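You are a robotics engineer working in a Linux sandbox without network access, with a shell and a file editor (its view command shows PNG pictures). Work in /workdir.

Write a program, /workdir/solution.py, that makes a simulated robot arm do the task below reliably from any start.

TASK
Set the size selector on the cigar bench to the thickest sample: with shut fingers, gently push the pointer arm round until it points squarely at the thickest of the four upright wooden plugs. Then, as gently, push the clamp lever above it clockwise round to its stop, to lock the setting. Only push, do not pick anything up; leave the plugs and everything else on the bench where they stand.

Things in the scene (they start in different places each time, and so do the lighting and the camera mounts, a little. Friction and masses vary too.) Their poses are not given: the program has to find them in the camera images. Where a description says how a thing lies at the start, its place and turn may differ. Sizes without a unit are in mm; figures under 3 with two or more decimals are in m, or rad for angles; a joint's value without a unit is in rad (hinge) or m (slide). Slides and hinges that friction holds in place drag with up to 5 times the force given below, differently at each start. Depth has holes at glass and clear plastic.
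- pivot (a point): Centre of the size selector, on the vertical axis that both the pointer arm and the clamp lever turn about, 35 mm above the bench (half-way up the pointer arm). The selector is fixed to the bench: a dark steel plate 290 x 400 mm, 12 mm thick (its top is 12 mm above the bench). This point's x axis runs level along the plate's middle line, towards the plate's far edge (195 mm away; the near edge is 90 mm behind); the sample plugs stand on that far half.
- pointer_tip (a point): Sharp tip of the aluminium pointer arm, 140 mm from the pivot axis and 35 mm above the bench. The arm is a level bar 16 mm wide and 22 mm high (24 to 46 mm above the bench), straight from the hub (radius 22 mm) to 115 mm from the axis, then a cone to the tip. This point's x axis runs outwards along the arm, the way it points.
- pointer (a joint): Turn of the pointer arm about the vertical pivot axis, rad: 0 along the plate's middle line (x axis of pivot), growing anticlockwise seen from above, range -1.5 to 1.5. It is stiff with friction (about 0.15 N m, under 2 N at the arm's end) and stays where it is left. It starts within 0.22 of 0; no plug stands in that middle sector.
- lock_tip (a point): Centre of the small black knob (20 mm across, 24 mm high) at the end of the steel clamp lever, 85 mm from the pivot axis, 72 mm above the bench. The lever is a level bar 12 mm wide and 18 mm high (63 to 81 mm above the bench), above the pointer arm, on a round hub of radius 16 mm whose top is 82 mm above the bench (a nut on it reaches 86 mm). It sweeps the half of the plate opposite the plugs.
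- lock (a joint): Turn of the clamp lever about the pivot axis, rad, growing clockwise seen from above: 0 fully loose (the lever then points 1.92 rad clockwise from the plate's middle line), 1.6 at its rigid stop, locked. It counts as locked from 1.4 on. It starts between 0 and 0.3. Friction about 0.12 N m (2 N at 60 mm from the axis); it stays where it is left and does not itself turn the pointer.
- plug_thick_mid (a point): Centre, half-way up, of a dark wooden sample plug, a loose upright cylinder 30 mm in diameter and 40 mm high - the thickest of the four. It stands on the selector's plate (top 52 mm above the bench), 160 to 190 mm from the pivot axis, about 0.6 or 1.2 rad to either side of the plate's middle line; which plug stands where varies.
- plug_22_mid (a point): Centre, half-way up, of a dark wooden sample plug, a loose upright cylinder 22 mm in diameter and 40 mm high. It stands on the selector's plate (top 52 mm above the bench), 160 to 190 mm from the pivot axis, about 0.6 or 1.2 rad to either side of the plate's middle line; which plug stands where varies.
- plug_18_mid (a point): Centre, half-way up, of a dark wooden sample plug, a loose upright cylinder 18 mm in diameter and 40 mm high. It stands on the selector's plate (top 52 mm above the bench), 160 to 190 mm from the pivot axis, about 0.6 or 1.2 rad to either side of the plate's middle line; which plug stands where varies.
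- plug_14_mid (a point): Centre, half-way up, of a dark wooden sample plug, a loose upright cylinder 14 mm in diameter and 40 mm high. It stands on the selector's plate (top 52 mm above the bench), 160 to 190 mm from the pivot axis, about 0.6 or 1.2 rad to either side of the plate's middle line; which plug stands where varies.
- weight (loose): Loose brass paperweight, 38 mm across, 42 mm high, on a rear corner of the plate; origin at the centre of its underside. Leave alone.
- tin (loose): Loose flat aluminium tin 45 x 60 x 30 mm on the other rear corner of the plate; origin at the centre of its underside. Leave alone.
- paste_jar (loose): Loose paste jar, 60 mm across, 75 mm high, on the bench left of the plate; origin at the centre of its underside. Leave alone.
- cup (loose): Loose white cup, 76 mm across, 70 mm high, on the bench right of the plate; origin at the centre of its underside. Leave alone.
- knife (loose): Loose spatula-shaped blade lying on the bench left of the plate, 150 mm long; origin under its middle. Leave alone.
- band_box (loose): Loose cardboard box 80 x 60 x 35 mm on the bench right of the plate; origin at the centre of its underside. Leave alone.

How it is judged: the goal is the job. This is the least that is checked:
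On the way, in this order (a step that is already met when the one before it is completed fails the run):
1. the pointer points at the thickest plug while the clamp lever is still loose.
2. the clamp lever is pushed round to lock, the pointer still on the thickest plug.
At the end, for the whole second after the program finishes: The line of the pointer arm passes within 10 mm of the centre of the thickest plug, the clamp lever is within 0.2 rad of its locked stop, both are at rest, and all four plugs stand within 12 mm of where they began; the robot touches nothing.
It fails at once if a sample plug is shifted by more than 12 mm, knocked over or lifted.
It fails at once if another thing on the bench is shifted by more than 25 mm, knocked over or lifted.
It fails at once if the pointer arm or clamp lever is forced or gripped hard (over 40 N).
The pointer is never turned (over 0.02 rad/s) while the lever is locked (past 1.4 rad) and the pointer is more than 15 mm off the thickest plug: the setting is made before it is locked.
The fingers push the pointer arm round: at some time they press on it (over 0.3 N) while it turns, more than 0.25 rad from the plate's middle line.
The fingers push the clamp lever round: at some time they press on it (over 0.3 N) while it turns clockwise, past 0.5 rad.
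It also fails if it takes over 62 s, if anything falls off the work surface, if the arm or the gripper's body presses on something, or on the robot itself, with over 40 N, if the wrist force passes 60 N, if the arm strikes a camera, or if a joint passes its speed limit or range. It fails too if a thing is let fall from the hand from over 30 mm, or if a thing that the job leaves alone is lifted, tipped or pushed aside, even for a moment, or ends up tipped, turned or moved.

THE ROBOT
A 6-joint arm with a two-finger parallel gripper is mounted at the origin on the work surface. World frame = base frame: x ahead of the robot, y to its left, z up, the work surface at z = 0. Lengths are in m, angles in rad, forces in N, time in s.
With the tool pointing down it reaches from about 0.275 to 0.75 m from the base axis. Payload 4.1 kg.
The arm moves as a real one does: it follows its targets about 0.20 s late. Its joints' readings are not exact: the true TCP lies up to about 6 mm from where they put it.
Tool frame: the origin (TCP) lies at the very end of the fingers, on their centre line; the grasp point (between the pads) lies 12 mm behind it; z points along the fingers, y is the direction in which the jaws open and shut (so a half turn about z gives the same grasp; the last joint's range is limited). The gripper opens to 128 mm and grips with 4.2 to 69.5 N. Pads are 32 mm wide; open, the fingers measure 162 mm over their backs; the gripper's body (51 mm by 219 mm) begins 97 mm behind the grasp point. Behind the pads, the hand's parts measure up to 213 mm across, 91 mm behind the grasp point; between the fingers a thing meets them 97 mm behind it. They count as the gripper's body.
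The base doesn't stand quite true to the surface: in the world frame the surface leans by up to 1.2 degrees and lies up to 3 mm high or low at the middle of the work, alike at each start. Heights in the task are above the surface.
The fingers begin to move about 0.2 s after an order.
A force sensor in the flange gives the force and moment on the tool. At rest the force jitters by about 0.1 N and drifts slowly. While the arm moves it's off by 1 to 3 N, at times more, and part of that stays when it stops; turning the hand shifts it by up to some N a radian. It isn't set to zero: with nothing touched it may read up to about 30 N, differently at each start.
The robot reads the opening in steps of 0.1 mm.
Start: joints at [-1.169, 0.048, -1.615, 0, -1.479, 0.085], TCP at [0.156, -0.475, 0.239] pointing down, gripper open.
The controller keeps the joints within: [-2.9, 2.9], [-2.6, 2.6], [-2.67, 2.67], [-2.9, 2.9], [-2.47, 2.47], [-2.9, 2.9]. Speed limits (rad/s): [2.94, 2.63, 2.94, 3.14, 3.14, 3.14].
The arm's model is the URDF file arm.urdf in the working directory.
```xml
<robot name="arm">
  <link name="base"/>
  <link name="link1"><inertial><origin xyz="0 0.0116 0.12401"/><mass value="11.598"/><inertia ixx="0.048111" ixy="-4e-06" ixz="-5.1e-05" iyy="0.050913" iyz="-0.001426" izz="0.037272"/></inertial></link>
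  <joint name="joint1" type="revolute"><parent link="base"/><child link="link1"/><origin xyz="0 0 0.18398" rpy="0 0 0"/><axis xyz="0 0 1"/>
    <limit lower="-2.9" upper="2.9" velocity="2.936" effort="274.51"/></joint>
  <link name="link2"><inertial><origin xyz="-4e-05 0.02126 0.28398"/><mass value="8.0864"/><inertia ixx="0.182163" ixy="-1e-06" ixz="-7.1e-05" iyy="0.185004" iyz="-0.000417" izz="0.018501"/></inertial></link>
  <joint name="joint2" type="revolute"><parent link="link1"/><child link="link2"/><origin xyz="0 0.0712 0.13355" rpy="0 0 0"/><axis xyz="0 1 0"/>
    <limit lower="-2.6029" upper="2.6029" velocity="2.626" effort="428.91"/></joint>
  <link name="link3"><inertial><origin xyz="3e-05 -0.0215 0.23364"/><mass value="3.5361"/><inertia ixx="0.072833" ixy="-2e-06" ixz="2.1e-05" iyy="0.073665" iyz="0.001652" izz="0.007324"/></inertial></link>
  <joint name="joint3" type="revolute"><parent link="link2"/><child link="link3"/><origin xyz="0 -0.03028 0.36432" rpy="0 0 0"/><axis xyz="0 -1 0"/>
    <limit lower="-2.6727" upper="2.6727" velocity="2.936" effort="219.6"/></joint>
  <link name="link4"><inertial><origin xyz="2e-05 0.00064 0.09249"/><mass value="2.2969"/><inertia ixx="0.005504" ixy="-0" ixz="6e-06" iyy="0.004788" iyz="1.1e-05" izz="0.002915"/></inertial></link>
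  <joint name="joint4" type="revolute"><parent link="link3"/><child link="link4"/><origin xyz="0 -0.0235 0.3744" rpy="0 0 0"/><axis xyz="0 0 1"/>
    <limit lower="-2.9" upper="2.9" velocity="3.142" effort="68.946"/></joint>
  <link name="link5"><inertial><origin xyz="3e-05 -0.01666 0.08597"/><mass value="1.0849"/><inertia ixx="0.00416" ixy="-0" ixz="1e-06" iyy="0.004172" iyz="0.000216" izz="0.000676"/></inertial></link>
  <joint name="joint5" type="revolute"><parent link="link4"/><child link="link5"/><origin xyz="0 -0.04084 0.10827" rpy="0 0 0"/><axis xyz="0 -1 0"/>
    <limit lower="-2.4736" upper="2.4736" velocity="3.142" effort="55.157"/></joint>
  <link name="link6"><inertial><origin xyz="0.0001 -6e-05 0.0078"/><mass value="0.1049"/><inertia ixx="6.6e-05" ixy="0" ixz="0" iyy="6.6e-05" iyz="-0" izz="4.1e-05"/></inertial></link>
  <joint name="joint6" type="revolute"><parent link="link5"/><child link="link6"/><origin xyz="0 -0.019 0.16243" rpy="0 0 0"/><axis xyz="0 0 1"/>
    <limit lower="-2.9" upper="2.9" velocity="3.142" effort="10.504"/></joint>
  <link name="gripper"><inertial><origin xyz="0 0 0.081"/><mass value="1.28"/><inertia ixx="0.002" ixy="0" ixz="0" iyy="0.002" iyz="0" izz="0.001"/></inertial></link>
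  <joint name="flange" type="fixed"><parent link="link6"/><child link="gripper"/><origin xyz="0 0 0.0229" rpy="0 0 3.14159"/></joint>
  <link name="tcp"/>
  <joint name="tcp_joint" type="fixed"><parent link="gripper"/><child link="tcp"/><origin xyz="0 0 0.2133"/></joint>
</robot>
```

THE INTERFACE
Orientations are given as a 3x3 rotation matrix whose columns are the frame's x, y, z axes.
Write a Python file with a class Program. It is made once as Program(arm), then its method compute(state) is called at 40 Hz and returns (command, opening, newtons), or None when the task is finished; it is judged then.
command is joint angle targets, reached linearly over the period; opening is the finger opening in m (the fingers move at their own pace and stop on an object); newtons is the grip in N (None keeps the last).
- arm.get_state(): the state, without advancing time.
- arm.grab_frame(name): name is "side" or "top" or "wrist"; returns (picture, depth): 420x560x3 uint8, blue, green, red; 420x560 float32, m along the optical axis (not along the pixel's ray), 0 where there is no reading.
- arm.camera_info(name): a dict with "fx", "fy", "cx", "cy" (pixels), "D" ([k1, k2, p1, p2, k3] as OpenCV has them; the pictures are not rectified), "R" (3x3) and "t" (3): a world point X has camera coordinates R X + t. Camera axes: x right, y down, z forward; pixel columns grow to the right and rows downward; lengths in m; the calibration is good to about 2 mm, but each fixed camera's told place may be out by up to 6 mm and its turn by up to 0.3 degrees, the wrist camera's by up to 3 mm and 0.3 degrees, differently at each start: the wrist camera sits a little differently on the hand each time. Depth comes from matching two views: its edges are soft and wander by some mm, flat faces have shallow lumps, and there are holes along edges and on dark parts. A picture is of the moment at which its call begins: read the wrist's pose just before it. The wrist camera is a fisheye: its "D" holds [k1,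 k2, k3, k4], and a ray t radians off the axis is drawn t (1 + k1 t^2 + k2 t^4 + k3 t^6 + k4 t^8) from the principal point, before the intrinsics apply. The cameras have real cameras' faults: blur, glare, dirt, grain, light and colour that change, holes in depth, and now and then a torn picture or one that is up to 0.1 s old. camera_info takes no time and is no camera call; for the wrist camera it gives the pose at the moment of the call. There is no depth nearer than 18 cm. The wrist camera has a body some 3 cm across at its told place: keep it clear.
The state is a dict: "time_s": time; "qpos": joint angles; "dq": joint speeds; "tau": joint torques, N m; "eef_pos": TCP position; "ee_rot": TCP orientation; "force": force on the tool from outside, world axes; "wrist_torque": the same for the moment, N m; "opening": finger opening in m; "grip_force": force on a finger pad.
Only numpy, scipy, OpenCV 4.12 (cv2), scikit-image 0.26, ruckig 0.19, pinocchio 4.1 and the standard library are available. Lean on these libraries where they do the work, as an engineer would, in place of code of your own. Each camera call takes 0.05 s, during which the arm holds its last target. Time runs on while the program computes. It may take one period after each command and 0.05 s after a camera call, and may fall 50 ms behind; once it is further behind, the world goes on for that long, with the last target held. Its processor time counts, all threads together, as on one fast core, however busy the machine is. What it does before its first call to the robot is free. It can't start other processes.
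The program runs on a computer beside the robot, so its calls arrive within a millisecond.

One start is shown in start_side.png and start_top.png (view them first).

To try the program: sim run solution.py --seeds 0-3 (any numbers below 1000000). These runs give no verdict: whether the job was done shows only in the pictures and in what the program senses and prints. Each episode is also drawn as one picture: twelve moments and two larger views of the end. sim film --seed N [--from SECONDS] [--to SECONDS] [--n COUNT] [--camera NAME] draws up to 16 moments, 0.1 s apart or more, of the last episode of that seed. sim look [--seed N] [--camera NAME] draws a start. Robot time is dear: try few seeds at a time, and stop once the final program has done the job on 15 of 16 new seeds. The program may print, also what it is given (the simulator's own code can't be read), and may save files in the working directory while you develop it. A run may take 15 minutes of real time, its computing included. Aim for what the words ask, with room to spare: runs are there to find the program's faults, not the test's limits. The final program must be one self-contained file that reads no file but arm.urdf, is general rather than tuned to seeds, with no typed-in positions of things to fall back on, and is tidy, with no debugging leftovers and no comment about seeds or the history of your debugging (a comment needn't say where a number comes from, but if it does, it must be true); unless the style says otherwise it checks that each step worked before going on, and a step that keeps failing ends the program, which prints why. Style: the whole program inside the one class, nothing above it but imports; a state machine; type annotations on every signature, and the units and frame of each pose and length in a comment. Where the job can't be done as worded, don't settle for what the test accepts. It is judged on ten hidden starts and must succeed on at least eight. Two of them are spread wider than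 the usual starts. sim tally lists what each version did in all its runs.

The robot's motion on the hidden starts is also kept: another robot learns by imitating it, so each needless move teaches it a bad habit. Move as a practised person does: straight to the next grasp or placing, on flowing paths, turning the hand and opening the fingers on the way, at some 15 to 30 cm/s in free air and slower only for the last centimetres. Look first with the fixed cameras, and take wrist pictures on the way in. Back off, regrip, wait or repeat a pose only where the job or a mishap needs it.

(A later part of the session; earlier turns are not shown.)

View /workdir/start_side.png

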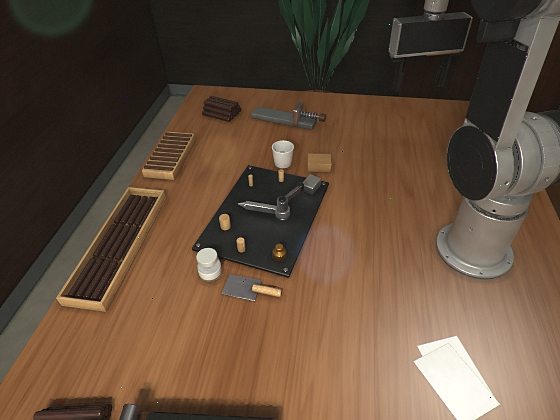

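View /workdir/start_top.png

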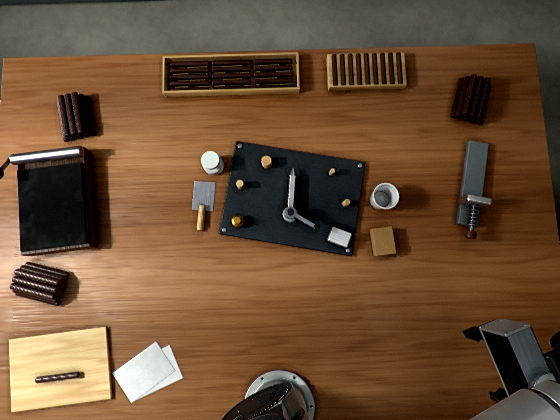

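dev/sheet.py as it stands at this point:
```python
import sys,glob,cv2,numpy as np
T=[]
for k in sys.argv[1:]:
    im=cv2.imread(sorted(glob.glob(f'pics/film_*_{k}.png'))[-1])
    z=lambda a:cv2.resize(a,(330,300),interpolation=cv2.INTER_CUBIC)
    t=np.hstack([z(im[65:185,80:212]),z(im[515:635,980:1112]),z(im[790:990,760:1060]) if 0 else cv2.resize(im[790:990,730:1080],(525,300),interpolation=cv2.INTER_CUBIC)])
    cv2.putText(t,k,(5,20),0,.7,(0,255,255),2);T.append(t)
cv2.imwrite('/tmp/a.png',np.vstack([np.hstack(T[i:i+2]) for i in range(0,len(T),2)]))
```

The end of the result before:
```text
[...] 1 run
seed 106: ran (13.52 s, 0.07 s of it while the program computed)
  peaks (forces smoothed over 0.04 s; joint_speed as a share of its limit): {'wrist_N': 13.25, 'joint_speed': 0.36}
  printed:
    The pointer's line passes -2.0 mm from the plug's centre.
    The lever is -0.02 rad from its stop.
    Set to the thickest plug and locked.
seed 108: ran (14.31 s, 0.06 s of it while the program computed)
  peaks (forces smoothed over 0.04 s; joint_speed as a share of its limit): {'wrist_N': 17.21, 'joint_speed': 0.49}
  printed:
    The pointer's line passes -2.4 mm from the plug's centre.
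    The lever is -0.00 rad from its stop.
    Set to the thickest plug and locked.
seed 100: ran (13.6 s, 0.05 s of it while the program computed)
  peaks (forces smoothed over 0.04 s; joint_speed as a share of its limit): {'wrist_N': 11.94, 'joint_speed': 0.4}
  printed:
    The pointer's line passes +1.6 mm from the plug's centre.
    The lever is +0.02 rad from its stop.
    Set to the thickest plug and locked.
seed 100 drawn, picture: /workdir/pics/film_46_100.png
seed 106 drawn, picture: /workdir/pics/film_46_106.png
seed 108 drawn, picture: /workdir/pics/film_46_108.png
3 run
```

```bash
cd /workdir; md5sum solution.py; sim run solution.py --seeds 200-207 | grep -v -e drawn -e printed; python dev/sheet.py 200 201 202 203 204 205 206 207 106 108
```

View /tmp/a.png

```text
6ccd13c8835f0ccaee9b8025772de7b6  solution.py
seed 200: ran (14.14 s, 0.07 s of it while the program computed)
  peaks (forces smoothed over 0.04 s; joint_speed as a share of its limit): {'wrist_N': 15.14, 'joint_speed': 0.28}
    The pointer's line passes +0.9 mm from the plug's centre.
    The lever is +0.00 rad from its stop.
    Set to the thickest plug and locked.
seed 201: ran (14.42 s, 0.07 s of it while the program computed)
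  peaks (forces smoothed over 0.04 s; joint_speed as a share of its limit): {'wrist_N': 16.71, 'joint_speed': 0.49}
    The pointer's line passes -0.6 mm from the plug's centre.
    The lever is -0.06 rad from its stop.
    Set to the thickest plug and locked.
seed 202: ran (14.04 s, 0.12 s of it while the program computed)
  peaks (forces smoothed over 0.04 s; joint_speed as a share of its limit): {'wrist_N': 15.33, 'joint_speed': 0.51}
    The pointer's line passes -0.3 mm from the plug's centre.
    The lever is +0.01 rad from its stop.
    Set to the thickest plug and locked.
seed 203: ran (12.29 s, 0.07 s of it while the program computed)
  peaks (forces smoothed over 0.04 s; joint_speed as a share of its limit): {'wrist_N': 16.63, 'joint_speed': 0.29}
    The pointer's line passes +2.3 mm from the plug's centre.
    The lever is -0.03 rad from its stop.
    Set to the thickest plug and locked.
seed 204: ran (14.5 s, 0.05 s of it while the program computed)
  peaks (forces smoothed over 0.04 s; joint_speed as a share of its limit): {'wrist_N': 13.13, 'joint_speed': 0.5}
    The pointer's line passes +0.2 mm from the plug's centre.
    The lever is +0.00 rad from its stop.
    Set to the thickest plug and locked.
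seed 205: ran (12.12 s, 0.05 s of it while the program computed)
  peaks (forces smoothed over 0.04 s; joint_speed as a share of its limit): {'wrist_N': 12.56, 'joint_speed': 0.29}
    The pointer's line passes +2.0 mm from the plug's centre.
    The lever is -0.01 rad from its stop.
    Set to the thickest plug and locked.
seed 206: ran (14.82 s, 0.07 s of it while the program computed)
  peaks (forces smoothed over 0.04 s; joint_speed as a share of its limit): {'wrist_N': 14.15, 'joint_speed': 0.52}
    The pointer's line passes -1.3 mm from the plug's centre.
    The lever is -0.01 rad from its stop.
    Set to the thickest plug and locked.
seed 207: ran (13.2 s, 0.05 s of it while the program computed)
  peaks (forces smoothed over 0.04 s; joint_speed as a share of its limit): {'wrist_N': 15.32, 'joint_speed': 0.49}
    The pointer's line passes -4.5 mm from the plug's centre.
    The lever is -0.01 rad from its stop.
    Set to the thickest plug and locked.
8 run
```

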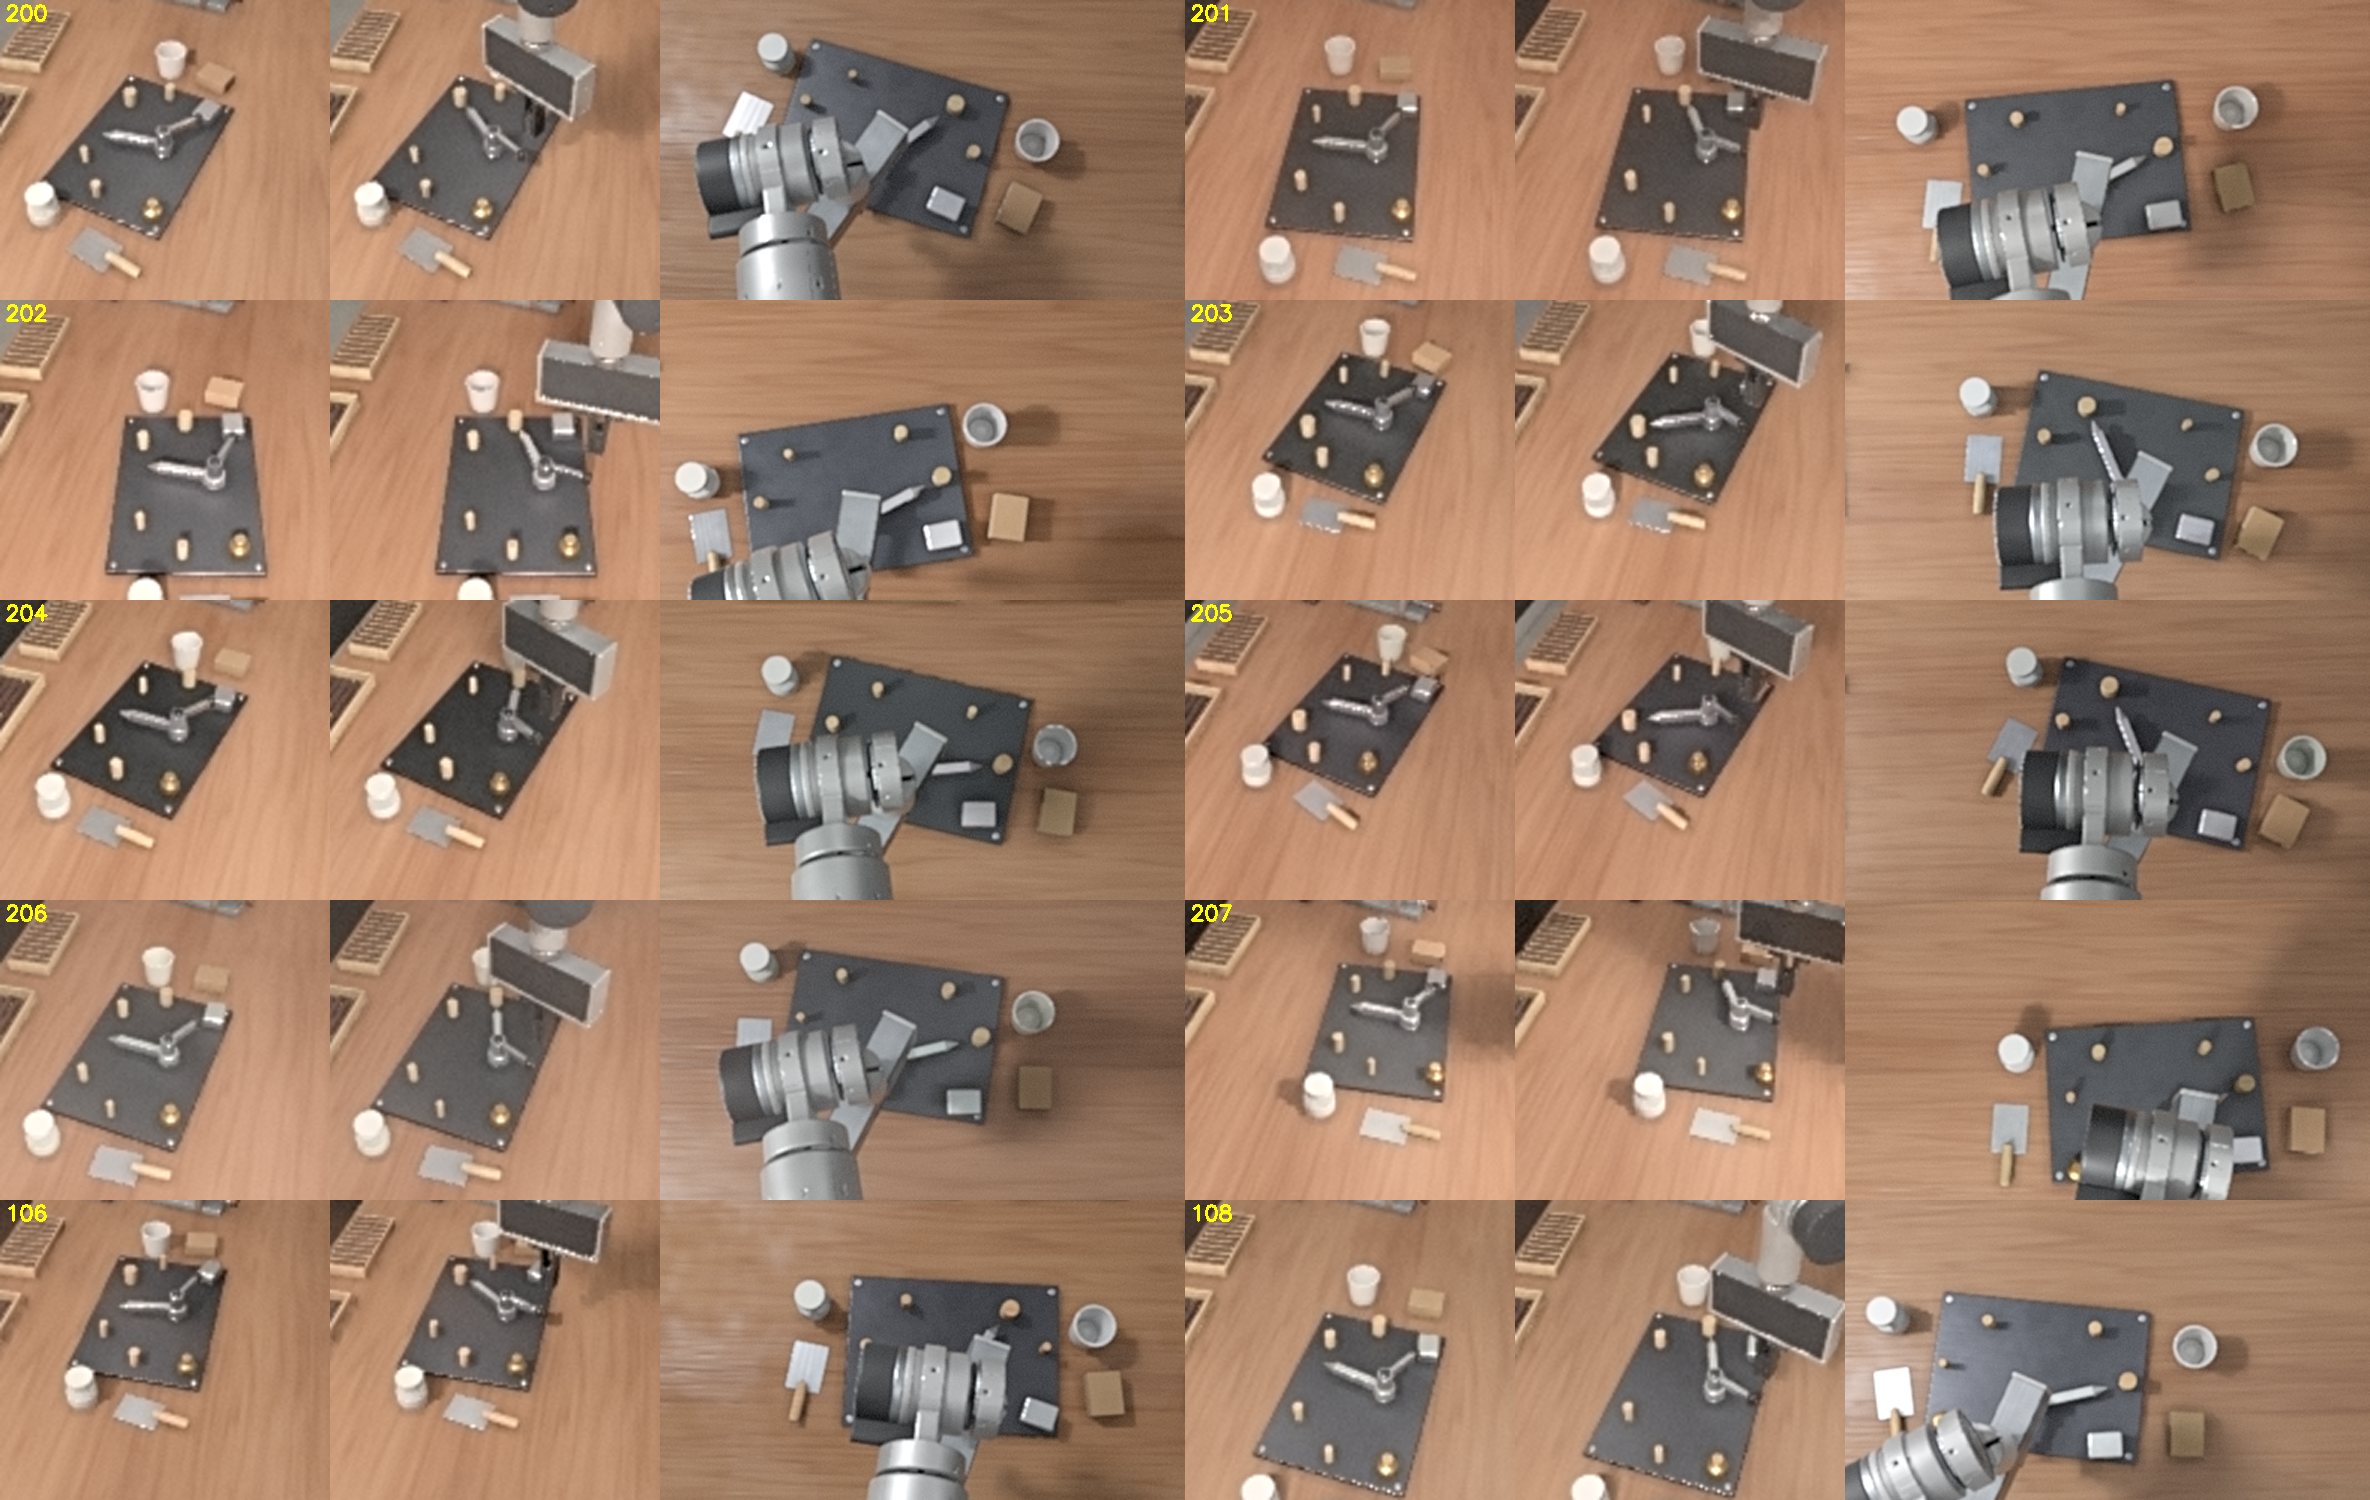

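```bash
cd /workdir; sim run solution.py --seeds 208-215 | grep -v -e drawn -e printed; python dev/sheet.py 208 209 210 211 212 213 214 215; md5sum solution.py; sim tally solution.py | tail -20; python - <<'E'
import ast
t=ast.parse(open('/workdir/solution.py').read())
print([type(n).__name__ for n in t.body])
print([f.name for f in ast.walk(t) if isinstance(f,ast.FunctionDef) and (f.returns is None or any(a.annotation is None and a.arg!='self' for a in f.args.args))])
E
sed -n '/reading the scene/,$p' solution.py
```

View /tmp/a.png

```text
seed 208: ran (13.6 s, 0.05 s of it while the program computed)
  peaks (forces smoothed over 0.04 s; joint_speed as a share of its limit): {'wrist_N': 16.02, 'joint_speed': 0.3}
    The pointer's line passes +1.6 mm from the plug's centre.
    The lever is -0.01 rad from its stop.
    Set to the thickest plug and locked.
seed 209: ran (14.37 s, 0.05 s of it while the program computed)
  peaks (forces smoothed over 0.04 s; joint_speed as a share of its limit): {'wrist_N': 13.28, 'joint_speed': 0.48}
    The pointer's line passes -0.4 mm from the plug's centre.
    The lever is -0.02 rad from its stop.
    Set to the thickest plug and locked.
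seed 210: ran (13.62 s, 0.1 s of it while the program computed)
  peaks (forces smoothed over 0.04 s; joint_speed as a share of its limit): {'wrist_N': 13.53, 'joint_speed': 0.3}
    The pointer's line passes +2.2 mm from the plug's centre.
    The lever is -0.01 rad from its stop.
    Set to the thickest plug and locked.
seed 211: ran (14.53 s, 0.06 s of it while the program computed)
  peaks (forces smoothed over 0.04 s; joint_speed as a share of its limit): {'wrist_N': 17.95, 'joint_speed': 0.47}
    The pointer's line passes -0.6 mm from the plug's centre.
    The lever is -0.01 rad from its stop.
    Set to the thickest plug and locked.
seed 212: ran (13.25 s, 0.05 s of it while the program computed)
  peaks (forces smoothed over 0.04 s; joint_speed as a share of its limit): {'wrist_N': 16.96, 'joint_speed': 0.33}
    The pointer's line passes +2.4 mm from the plug's centre.
    The lever is +0.02 rad from its stop.
    Set to the thickest plug and locked.
seed 213: ran (14.57 s, 0.05 s of it while the program computed)
  peaks (forces smoothed over 0.04 s; joint_speed as a share of its limit): {'wrist_N': 14.44, 'joint_speed': 0.47}
    The pointer's line passes -2.3 mm from the plug's centre.
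    The lever is -0.02 rad from its stop.
    Set to the thickest plug and locked.
seed 214: ran (13.07 s, 0.05 s of it while the program computed)
  peaks (forces smoothed over 0.04 s; joint_speed as a share of its limit): {'wrist_N': 17.89, 'joint_speed': 0.29}
    The pointer's line passes +0.5 mm from the plug's centre.
    The lever is -0.00 rad from its stop.
    Set to the thickest plug and locked.
seed 215: ran (13.37 s, 0.05 s of it while the program computed)
  peaks (forces smoothed over 0.04 s; joint_speed as a share of its limit): {'wrist_N': 12.9, 'joint_speed': 0.35}
    The pointer's line passes +2.2 mm from the plug's centre.
    The lever is +0.01 rad from its stop.
    Set to the thickest plug and locked.
8 run
6ccd13c8835f0ccaee9b8025772de7b6  solution.py
version 1, dev/cap.py: 1 runs, on seeds 0; peak wrist force 0 N, highest fall 0 mm, largest shift of a thing to be left alone 0 mm
version 2, dev/cap.py: 13 runs, on seeds 1-11,106,108; peak wrist force 0 N, highest fall 0 mm, largest shift of a thing to be left alone 0 mm
version 3, dev/exp.py: 1 runs, on seeds 2; peak wrist force 19 N, highest fall 0 mm, largest shift of a thing to be left alone 0 mm
version 4, dev/spy.py: 2 runs, on seeds 0-1; peak wrist force 20 N, highest fall 0 mm, largest shift of a thing to be left alone 0 mm
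version 5, dev/spy.py: 4 runs, on seeds 3-6; peak wrist force 22 N, highest fall 0 mm, largest shift of a thing to be left alone 0 mm
version 6, dev/fault.py: 2 runs, on seeds 4,6; peak wrist force 16 N, highest fall 0 mm, largest shift of a thing to be left alone 0 mm
version 7, solution.py: 16 runs, on seeds 100-115; peak wrist force 17 N, highest fall 0 mm, largest shift of a thing to be left alone 0 mm
version 8, dev/fault.py: 1 runs, on seeds 108; peak wrist force 17 N, highest fall 0 mm, largest shift of a thing to be left alone 0 mm
version 9, solution.py: 2 runs, on seeds 106,108; peak wrist force 17 N, highest fall 0 mm, largest shift of a thing to be left alone 0 mm
version 10, dev/fault.py: 1 runs, on seeds 114; peak wrist force 13 N, highest fall 0 mm, largest shift of a thing to be left alone 0 mm
version 11, solution.py as it stands: 19 runs, on seeds 100,106,108,200-215; peak wrist force 18 N, highest fall 0 mm, largest shift of a thing to be left alone 0 mm
['ImportFrom', 'ImportFrom', 'Import', 'Import', 'Import', 'ImportFrom', 'ImportFrom', 'ImportFrom', 'ClassDef']
[]
    # ------------------------------------------------------------------ reading the scene

    def _read_scene(self) -> bool:
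        """Measures the selector, its parts and the plugs; False if any of them is in doubt."""
        names = ("top", "top", "side")
        shots = [self._shoot(name) for name in names]
        guesses = (self._find_selector(points) for points, _ in shots)
        guess = next((guess for guess in guesses if guess is not None), None)
        if guess is None:
            return False
        fitted = [(name, self._fit_plate(*shot, guess)) for name, shot in zip(names, shots)]
        fitted = [(name, view) for name, view in fitted if view is not None]
        bearing = self._thickest_plug(fitted) if fitted else None
        if bearing is None:
            return False
        readings = [[self._see_pointer(view, 0.0, 0.5, 0.05) for _, view in fitted],
                    [self._see_lever(view) for _, view in fitted],
                    [self._see_plug(view, bearing) for _, view in fitted]]
        readings = [[value for value in values if value is not None] for values in readings]
        if not all(readings):
            return False
        self.frame = fitted[0][1][0]
        self.pointer, self.lever = np.median(readings[0]), np.median(readings[1])
        self.plug = np.mean(readings[2][:2], axis=0)  # the views from above are the more exact
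        return True

    def _correct_frame(self) -> None:
        """Moves the fingertips' circle to where the wrist camera finds the selector."""
        view = self._view("wrist")
        if view is None:
            return
        origin = view[0].translation.copy()  # m, world
        self.findings.append(origin[2])
        origin[2] = max(self.findings)  # a late picture from a sinking hand shows the plate too low
        self.frame = pin.SE3(self.frame.rotation, origin)
        self._move(centre=origin)

    def _correct_aim(self) -> None:
        """Measures how the pushed pointer's bearing differs from what the hand's implies."""
        expected = self._sensed_bearing() + self.sense * self.POINTER_TOUCH  # bearing, rad
        seen = self._see_pointer(self._view("wrist"), expected, 0.2, self.RADIUS + 0.022)
        if seen is not None and abs(seen - expected) < 0.1:
            self.findings.append(seen - expected)
            # A late picture shows the pointer less far on than it is.
            self.bias = max(self.findings, key=lambda bias: self.sense * bias)

    def _check_pointer(self, view: View | None) -> bool:
        """Measures the pointer against the thick plug in one view; False if either is not seen."""
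        pointer = self._see_pointer(view, 0.0, 1.5, 0.09)
        plug = None if pointer is None else self._see_thick_top(view)
        if plug is None:
            return False
        self.pointer, self.plug = pointer, plug
        miss = np.hypot(*plug) * (pointer - self._plug_bearing())  # m
        self.aimed = bool(abs(miss) < self.AIM_TOLERANCE)
        print(f"The pointer's line passes {1000 * miss:+.1f} mm from the plug's centre.")
        return True

    def _check_lever(self, view: View | None) -> bool:
        """Measures the lever; False if it is not seen."""
        lever = self._see_lever(view)
        if lever is None:
            return False
        self.lever = lever
        print(f"The lever is {lever - self.LEVER_STOP:+.2f} rad from its stop.")
        return True

    # ------------------------------------------------------------------ perception

    def _pixel_rays(self, name: str) -> np.ndarray:
        """Each pixel's ray at 1 m depth, camera frame; zero in the fisheye's outer ring."""
        info = self.arm.camera_info(name)
        matrix = np.array([[info["fx"], 0, info["cx"]], [0, info["fy"], info["cy"]], [0, 0, 1]])
        pixels = np.mgrid[:420, :560][::-1].reshape(2, -1).T.astype(float)
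        used = np.hypot(*(pixels - matrix[:2, 2]).T) < 1.3 * info["fx"]
        undistort = cv2.fisheye.undistortPoints if name == "wrist" else cv2.undistortPoints
        rays = np.zeros((len(pixels), 3), np.float32)
        rays[used, :2] = undistort(pixels[used, None], matrix, np.array(info["D"], float))[:, 0]
        rays[used, 2] = 1.0
        return rays

    def _shoot(self, name: str) -> tuple[np.ndarray, np.ndarray]:
        """Takes a picture: its points near the bench and the camera's place, m, world."""
        info = self.arm.camera_info(name)
        depth = self.arm.grab_frame(name)[1].ravel()
        rotation = np.array(info["R"], np.float32)
        eye = -rotation.T @ np.array(info["t"], np.float32)
        offsets = (self.rays[name] * depth[:, None]) @ rotation
        return offsets.compress(np.abs(offsets[:, 2] + eye[2] - 0.04) < 0.07, axis=0) + eye, eye

    def _view(self, name: str) -> View | None:
        return self._fit_plate(*self._shoot(name), self.frame)

    @staticmethod
    def _fit_plane(points: np.ndarray) -> np.ndarray:
        """(a, b, c) of the plane z = a x + b y + c that most of the points (m) lie on."""
        basis = np.c_[points[:, :2], np.ones(len(points))]
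        plane = np.array([0.0, 0.0, np.median(points[:, 2])])
        for tolerance in (0.015, 0.007, 0.005, 0.005):
            near = np.abs(basis @ plane - points[:, 2]) < tolerance
            plane = np.linalg.lstsq(basis[near], points[near, 2], rcond=None)[0]
        return plane

    @staticmethod
    def _frame_on(plane: np.ndarray, place: np.ndarray, yaw: float) -> pin.SE3:
        """The frame that lies on a plane at place (x, y, m), turned by yaw (rad)."""
        rotation = pin.exp3(np.array([plane[1], -plane[0], 0.0])) @ pin.rpy.rpyToMatrix(0, 0, yaw)
        return pin.SE3(rotation, np.r_[place, plane @ [*place, 1.0]])

    @staticmethod
    def _into(frame: pin.SE3, points: np.ndarray) -> np.ndarray:
        """Points (m) in a frame's own coordinates."""
        return (points - frame.translation) @ frame.rotation

    @staticmethod
    def _project(points: np.ndarray, eye: np.ndarray, level: float) -> np.ndarray:
        """x, y (m) where the points' rays cross z = level, which blurred depth does not shift."""
        return eye[:2] + (points[:, :2] - eye[:2]) * (eye[2] - level) / (eye[2] - points[:, 2:])

    def _outside_plate(self, xy: np.ndarray, shift: Sequence[float] = (0, 0, 0)) -> np.ndarray:
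        """How far (m) places lie outside the plate, if it is shifted by x, y (m) and yaw (rad)."""
        x, y = xy[:, 0] - shift[0], xy[:, 1] - shift[1]
        cos, sin = np.cos(shift[2]), np.sin(shift[2])
        return np.maximum(np.abs(cos * x + sin * y - self.PLATE_MIDDLE[0]) - self.PLATE_HALF[0],
                          np.abs(cos * y - sin * x) - self.PLATE_HALF[1])

    def _find_selector(self, points: np.ndarray) -> pin.SE3 | None:
        """Rough selector frame from points (m, world): the tall hub with plate all round it."""
        points = points[(points[:, 0] > 0.15) & (np.hypot(points[:, 0], points[:, 1]) < 0.95)]
        if len(points) < 5000:
            return None
        plane = self._fit_plane(points[::20])
        xy, height = points[:, :2], points[:, 2] - points[:, :2] @ plane[:2] - plane[2]
        cell = 0.005  # m, of a grid on the world's x and y
        corner = xy.min(axis=0)
        cells = ((xy - corner) / cell).astype(int)
        shape = cells.max(axis=0) + 1
        index = cells[:, 0] * shape[1] + cells[:, 1]
        tall, raised, low = (
            np.bincount(index[chosen], minlength=shape.prod()).reshape(shape).astype(np.float32)
            for chosen in (height > 0.065, np.abs(height - self.PLATE_TOP) < 0.006, height < 0.018))
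        on_plate = cv2.blur(raised, (33, 33)) > 0.8 * cv2.blur(low, (33, 33))
        score = cv2.GaussianBlur(tall, (0, 0), 2.0) * on_plate
        if score.max() < 0.5:
            return None
        hub = corner + np.add(np.unravel_index(score.argmax(), shape), 0.5) * cell  # m, world x, y
        near = (np.hypot(*(xy - hub).T) < 0.3) & (height < 0.018)
        xy, raised = (xy[near] - hub)[::6], height[near][::6] > self.PLATE_TOP / 2
        yaw = max(np.arange(-1.2, 1.2, 0.03), key=lambda yaw: np.mean(
            (self._outside_plate(xy, (0, 0, yaw)) < 0) == raised))
        return self._frame_on(plane, hub, yaw)

    def _fit_plate(self, points: np.ndarray, eye: np.ndarray, guess: pin.SE3) -> View | None:
        """Fits the plate's top and edges to a shot (m, world); None if they don't fit."""
        points, eye = self._into(guess, points), self._into(guess, eye)
        outside = self._outside_plate(points)
        top = points[(outside < -0.015) & (points[:, 2] < 0.04)][::5]
        if len(top) < 200:
            return None
        level = self._frame_on(self._fit_plane(top) - [0, 0, self.PLATE_TOP], np.zeros(2), 0.0)
        points, eye = self._into(level, points[outside < 0.035]), self._into(level, eye)
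        rim = points[(self._outside_plate(points) > -0.03) & (points[:, 2] < 0.018)]
        # An edge shows at its top if it faces away from the camera, else half-way up its wall.
        edge, wall = (self._project(rim, eye, z) for z in (self.PLATE_TOP, self.PLATE_TOP / 2))
        xy = np.where((self._outside_plate(edge) < self._outside_plate(wall))[:, None], edge, wall)
        raised = np.clip(rim[:, 2] / self.PLATE_TOP, 0.0, 1.0)
        if len(rim) < 500:
            return None
        fit = least_squares(
            lambda shift: np.clip(0.5 - self._outside_plate(xy, shift) / 0.01, 0.0, 1.0) - raised,
            np.zeros(3), x_scale=[0.01, 0.01, 0.05], method="lm", ftol=1e-4, max_nfev=60)
        misfits = np.mean(np.abs(fit.fun) > 0.7)
        firmness = np.linalg.eigvalsh(fit.jac[:, :2].T @ fit.jac[:, :2])[0]  # low without a corner
        if misfits > 0.05 or firmness < 1e5 or np.hypot(*fit.x[:2]) > 0.03:
            return None
        shift = self._frame_on(np.zeros(3), fit.x[:2], fit.x[2])
        return guess * level * shift, self._into(shift, points), self._into(shift, eye)

    def _see_bar(self, view: View | None, heights: tuple[float, float, float],
                 radii: tuple[float, float], middle: float, spread: float) -> float | None:
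        """Bearing (rad) of the bar within spread of the bearing middle; None if not seen.

        heights are the lowest, middle and highest of its points, radii their nearest and farthest
        from the pivot axis, in m.
        """
        if view is None:
            return None
        _, points, eye = view
        layer = points[(points[:, 2] > heights[0]) & (points[:, 2] < heights[2])]
        places = self._project(layer, eye, heights[1]) @ [1, 1j] * np.exp(-1j * middle)
        places = places[(np.abs(places) > radii[0]) & (np.abs(places) < radii[1])
                        & (np.abs(np.angle(places)) < spread)]
        counts, edges = np.histogram(np.angle(places), np.arange(-spread, spread + 0.02, 0.02))
        turn = edges[uniform_filter1d(counts.astype(float), 7).argmax()] + 0.01
        for _ in range(3):
            bar = places[np.abs(np.angle(places * np.exp(-1j * turn)) * places) < 0.014]
            if len(bar) < 25:
                return None
            turn = np.angle(bar.sum())
        return float(middle + turn)

    def _see_pointer(self, view: View | None, middle: float, spread: float,
                     nearest: float) -> float | None:
        """The pointer's bearing (rad), from its part beyond nearest (m from the pivot axis)."""
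        return self._see_bar(view, (0.027, 0.037, 0.051), (nearest, 0.138), middle, spread)

    def _see_lever(self, view: View | None) -> float | None:
        """The lever's bearing, rad."""
        middle = (self.LEVER_LOOSE + self.LEVER_STOP) / 2
        return self._see_bar(view, (0.058, 0.073, 0.092), (0.035, 0.1), middle, 1.1)

    def _plug_points(self, view: View, bearing: float) -> np.ndarray:
        """The points (m, selector) on the plug that stands near a bearing (rad)."""
        _, points, eye = view
        points = points[(points[:, 2] > 0.02) & (points[:, 2] < 0.062)]
        radii = np.hypot(points[:, 0], points[:, 1])
        # Only between the pointer's tip and the things that stand round the plate.
        points = points[(radii > 0.141) & (radii < 0.215) & (self._outside_plate(points) < 0.0)]
        places = self._project(points, eye, 0.037)
        centre = self.PLUG_RING * np.array([np.cos(bearing), np.sin(bearing)])
        reach = 0.022 + 0.02 * np.linalg.norm(eye[:2] - centre) / eye[2]  # m, more if seen aslant
        chosen = (np.linalg.norm(places - centre, axis=1) < 0.055) & (points[:, 2] > 0.026)
        for _ in range(3):
            if chosen.any():
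                chosen = np.linalg.norm(places - np.median(places[chosen], axis=0), axis=1) < reach
        return points[chosen]

    def _see_plug(self, view: View, bearing: float) -> np.ndarray | None:
        """Centre (selector x, y, m) of the outline of the plug near a bearing; None if not seen."""
        points = self._plug_points(view, bearing)
        outline = self._project(points[points[:, 2] > 0.026], view[2], 0.037)
        return outline.mean(axis=0) if len(outline) >= 40 else None

    def _see_thick_top(self, view: View) -> np.ndarray | None:
        """Centre (selector x, y, m) of the thick plug's top in a close view; None if not seen."""
        for bearing in sorted(self.PLUG_BEARINGS, key=lambda b: abs(b - self._plug_bearing())):
            points = self._plug_points(view, bearing)
            top = self._project(points[points[:, 2] > 0.046], view[2], 0.052)
            if len(top) >= 80 and np.sqrt(8 * top.var(axis=0).sum()) > self.THICK:  # its diameter
                return top.mean(axis=0)
        return None

    def _plug_diameter(self, view: View, bearing: float, focal: float) -> float:
        """Diameter (m) of the plug near a bearing, from its bulk seen at a focal length (px)."""
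        heights = self._plug_points(view, bearing)[:, 2] - self.PLATE_TOP
        ray = view[2] - self.PLUG_RING * np.array([np.cos(bearing), np.sin(bearing), 0.0])  # m
        distance = np.linalg.norm(ray)
        bulk = heights.sum() / self.PLUG_HEIGHT * (distance / focal) ** 2  # m^2
        end = np.pi / 4 * ray[2] / distance  # bulk = end * diameter^2 + wall * diameter
        wall = self.PLUG_HEIGHT / 2 * np.hypot(*ray[:2]) / distance
        return float((np.sqrt(wall ** 2 + 4 * end * bulk) - wall) / (2 * end))

    def _thickest_plug(self, views: list[tuple[str, View]]) -> float | None:
        """Nominal bearing (rad) of the plug that is clearly the thickest; None if none is."""
        diameters = np.array([
            [self._plug_diameter(view, bearing, self.arm.camera_info(name)["fx"])
             for bearing in self.PLUG_BEARINGS] for name, view in views])
        diameters = np.median(diameters, axis=0)
        second, first = np.sort(diameters)[-2:]
        clear = first > max(second + 0.002, self.THICK)
        return self.PLUG_BEARINGS[diameters.argmax()] if clear else None
```

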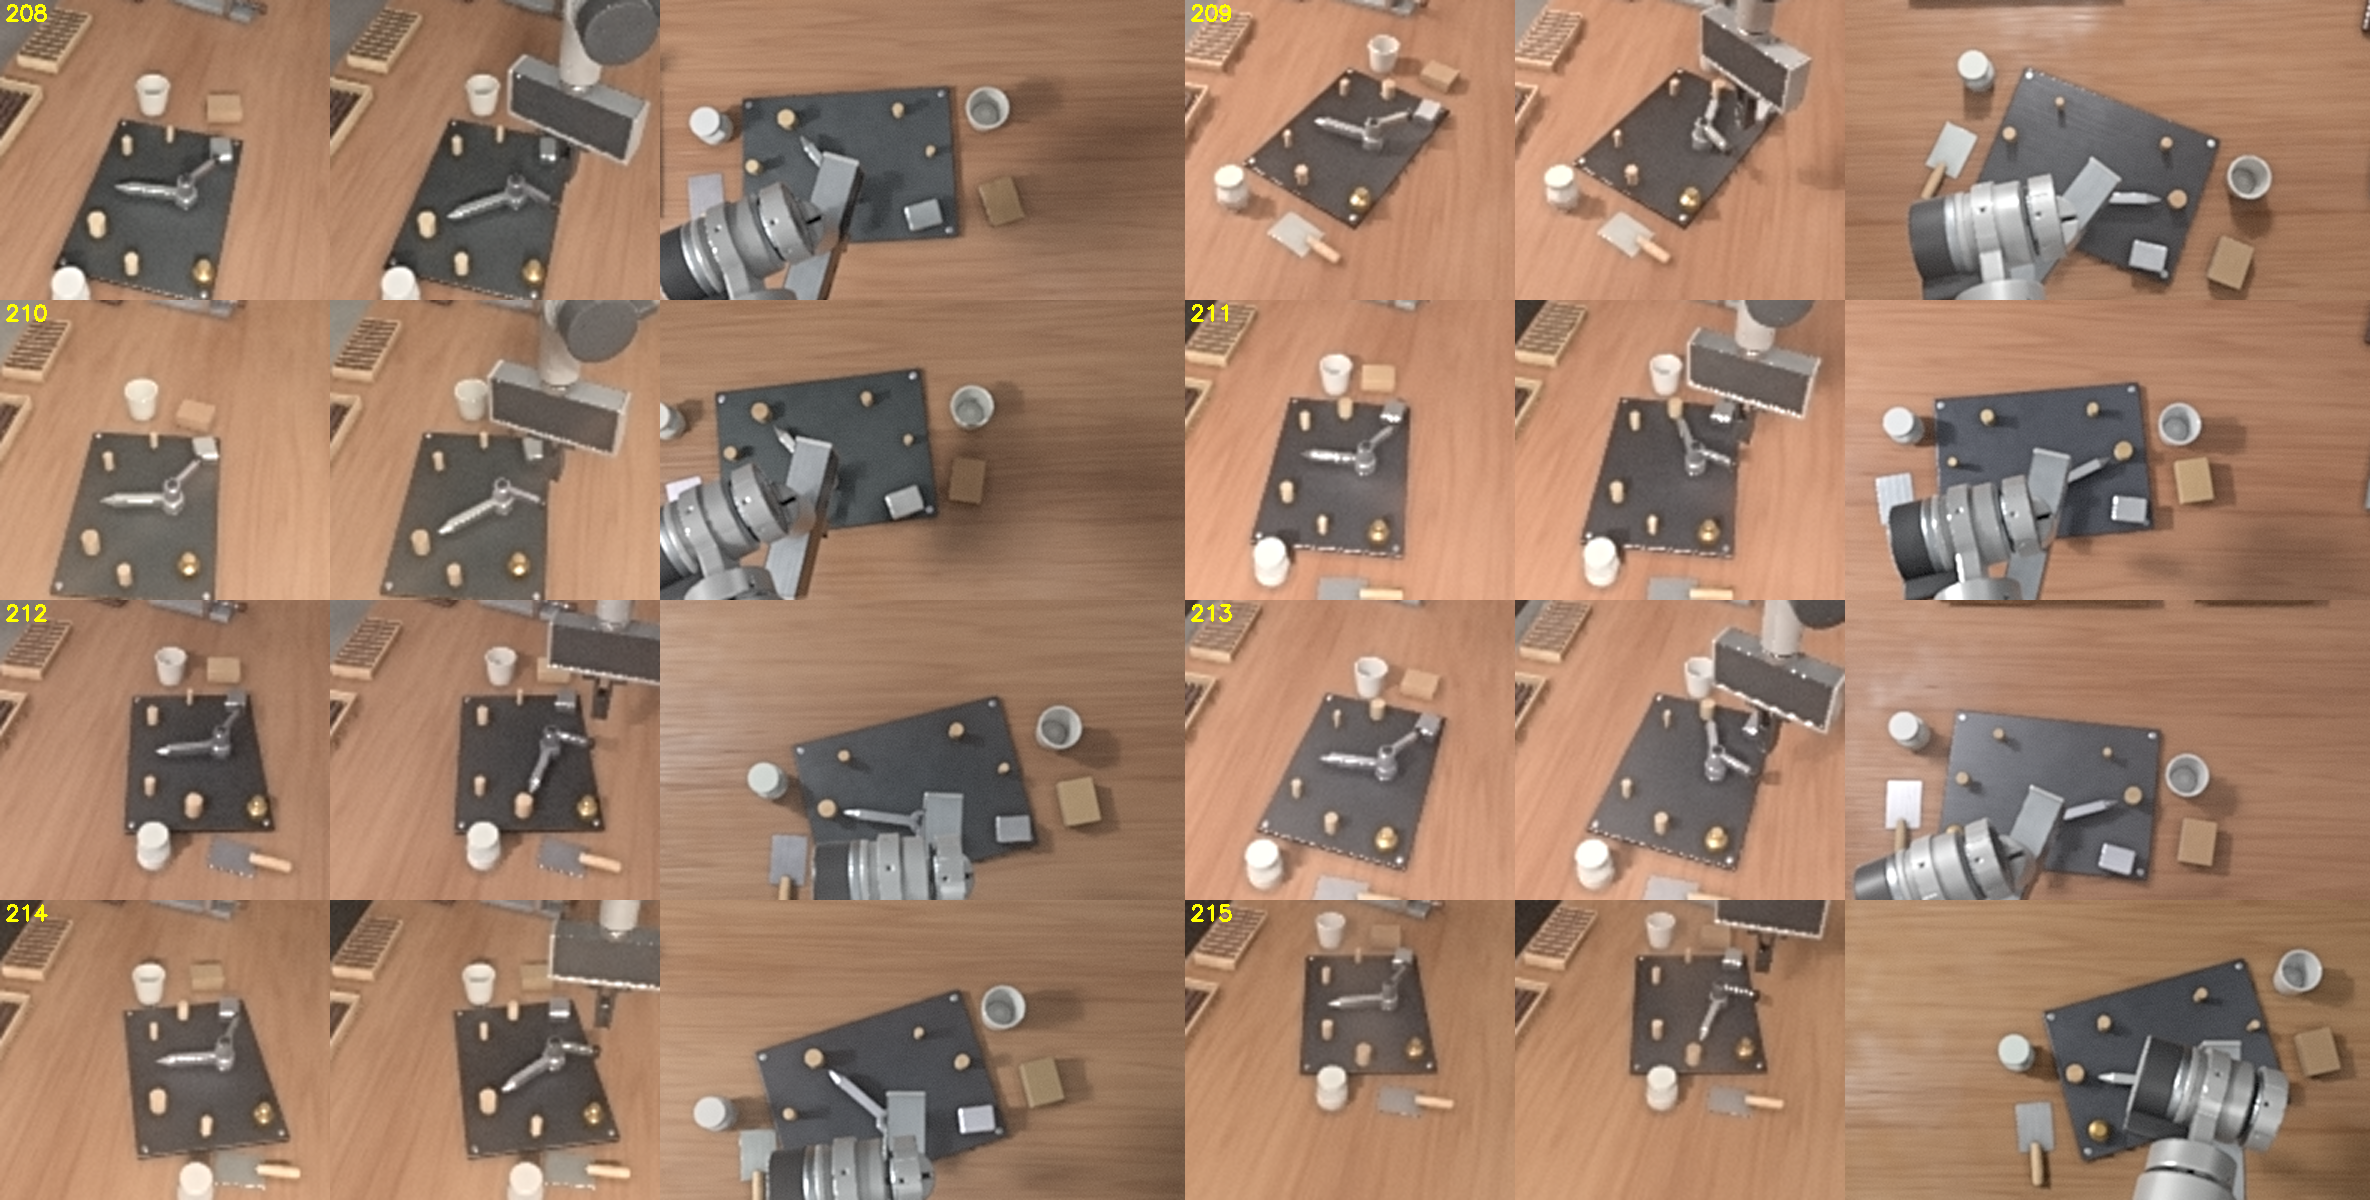

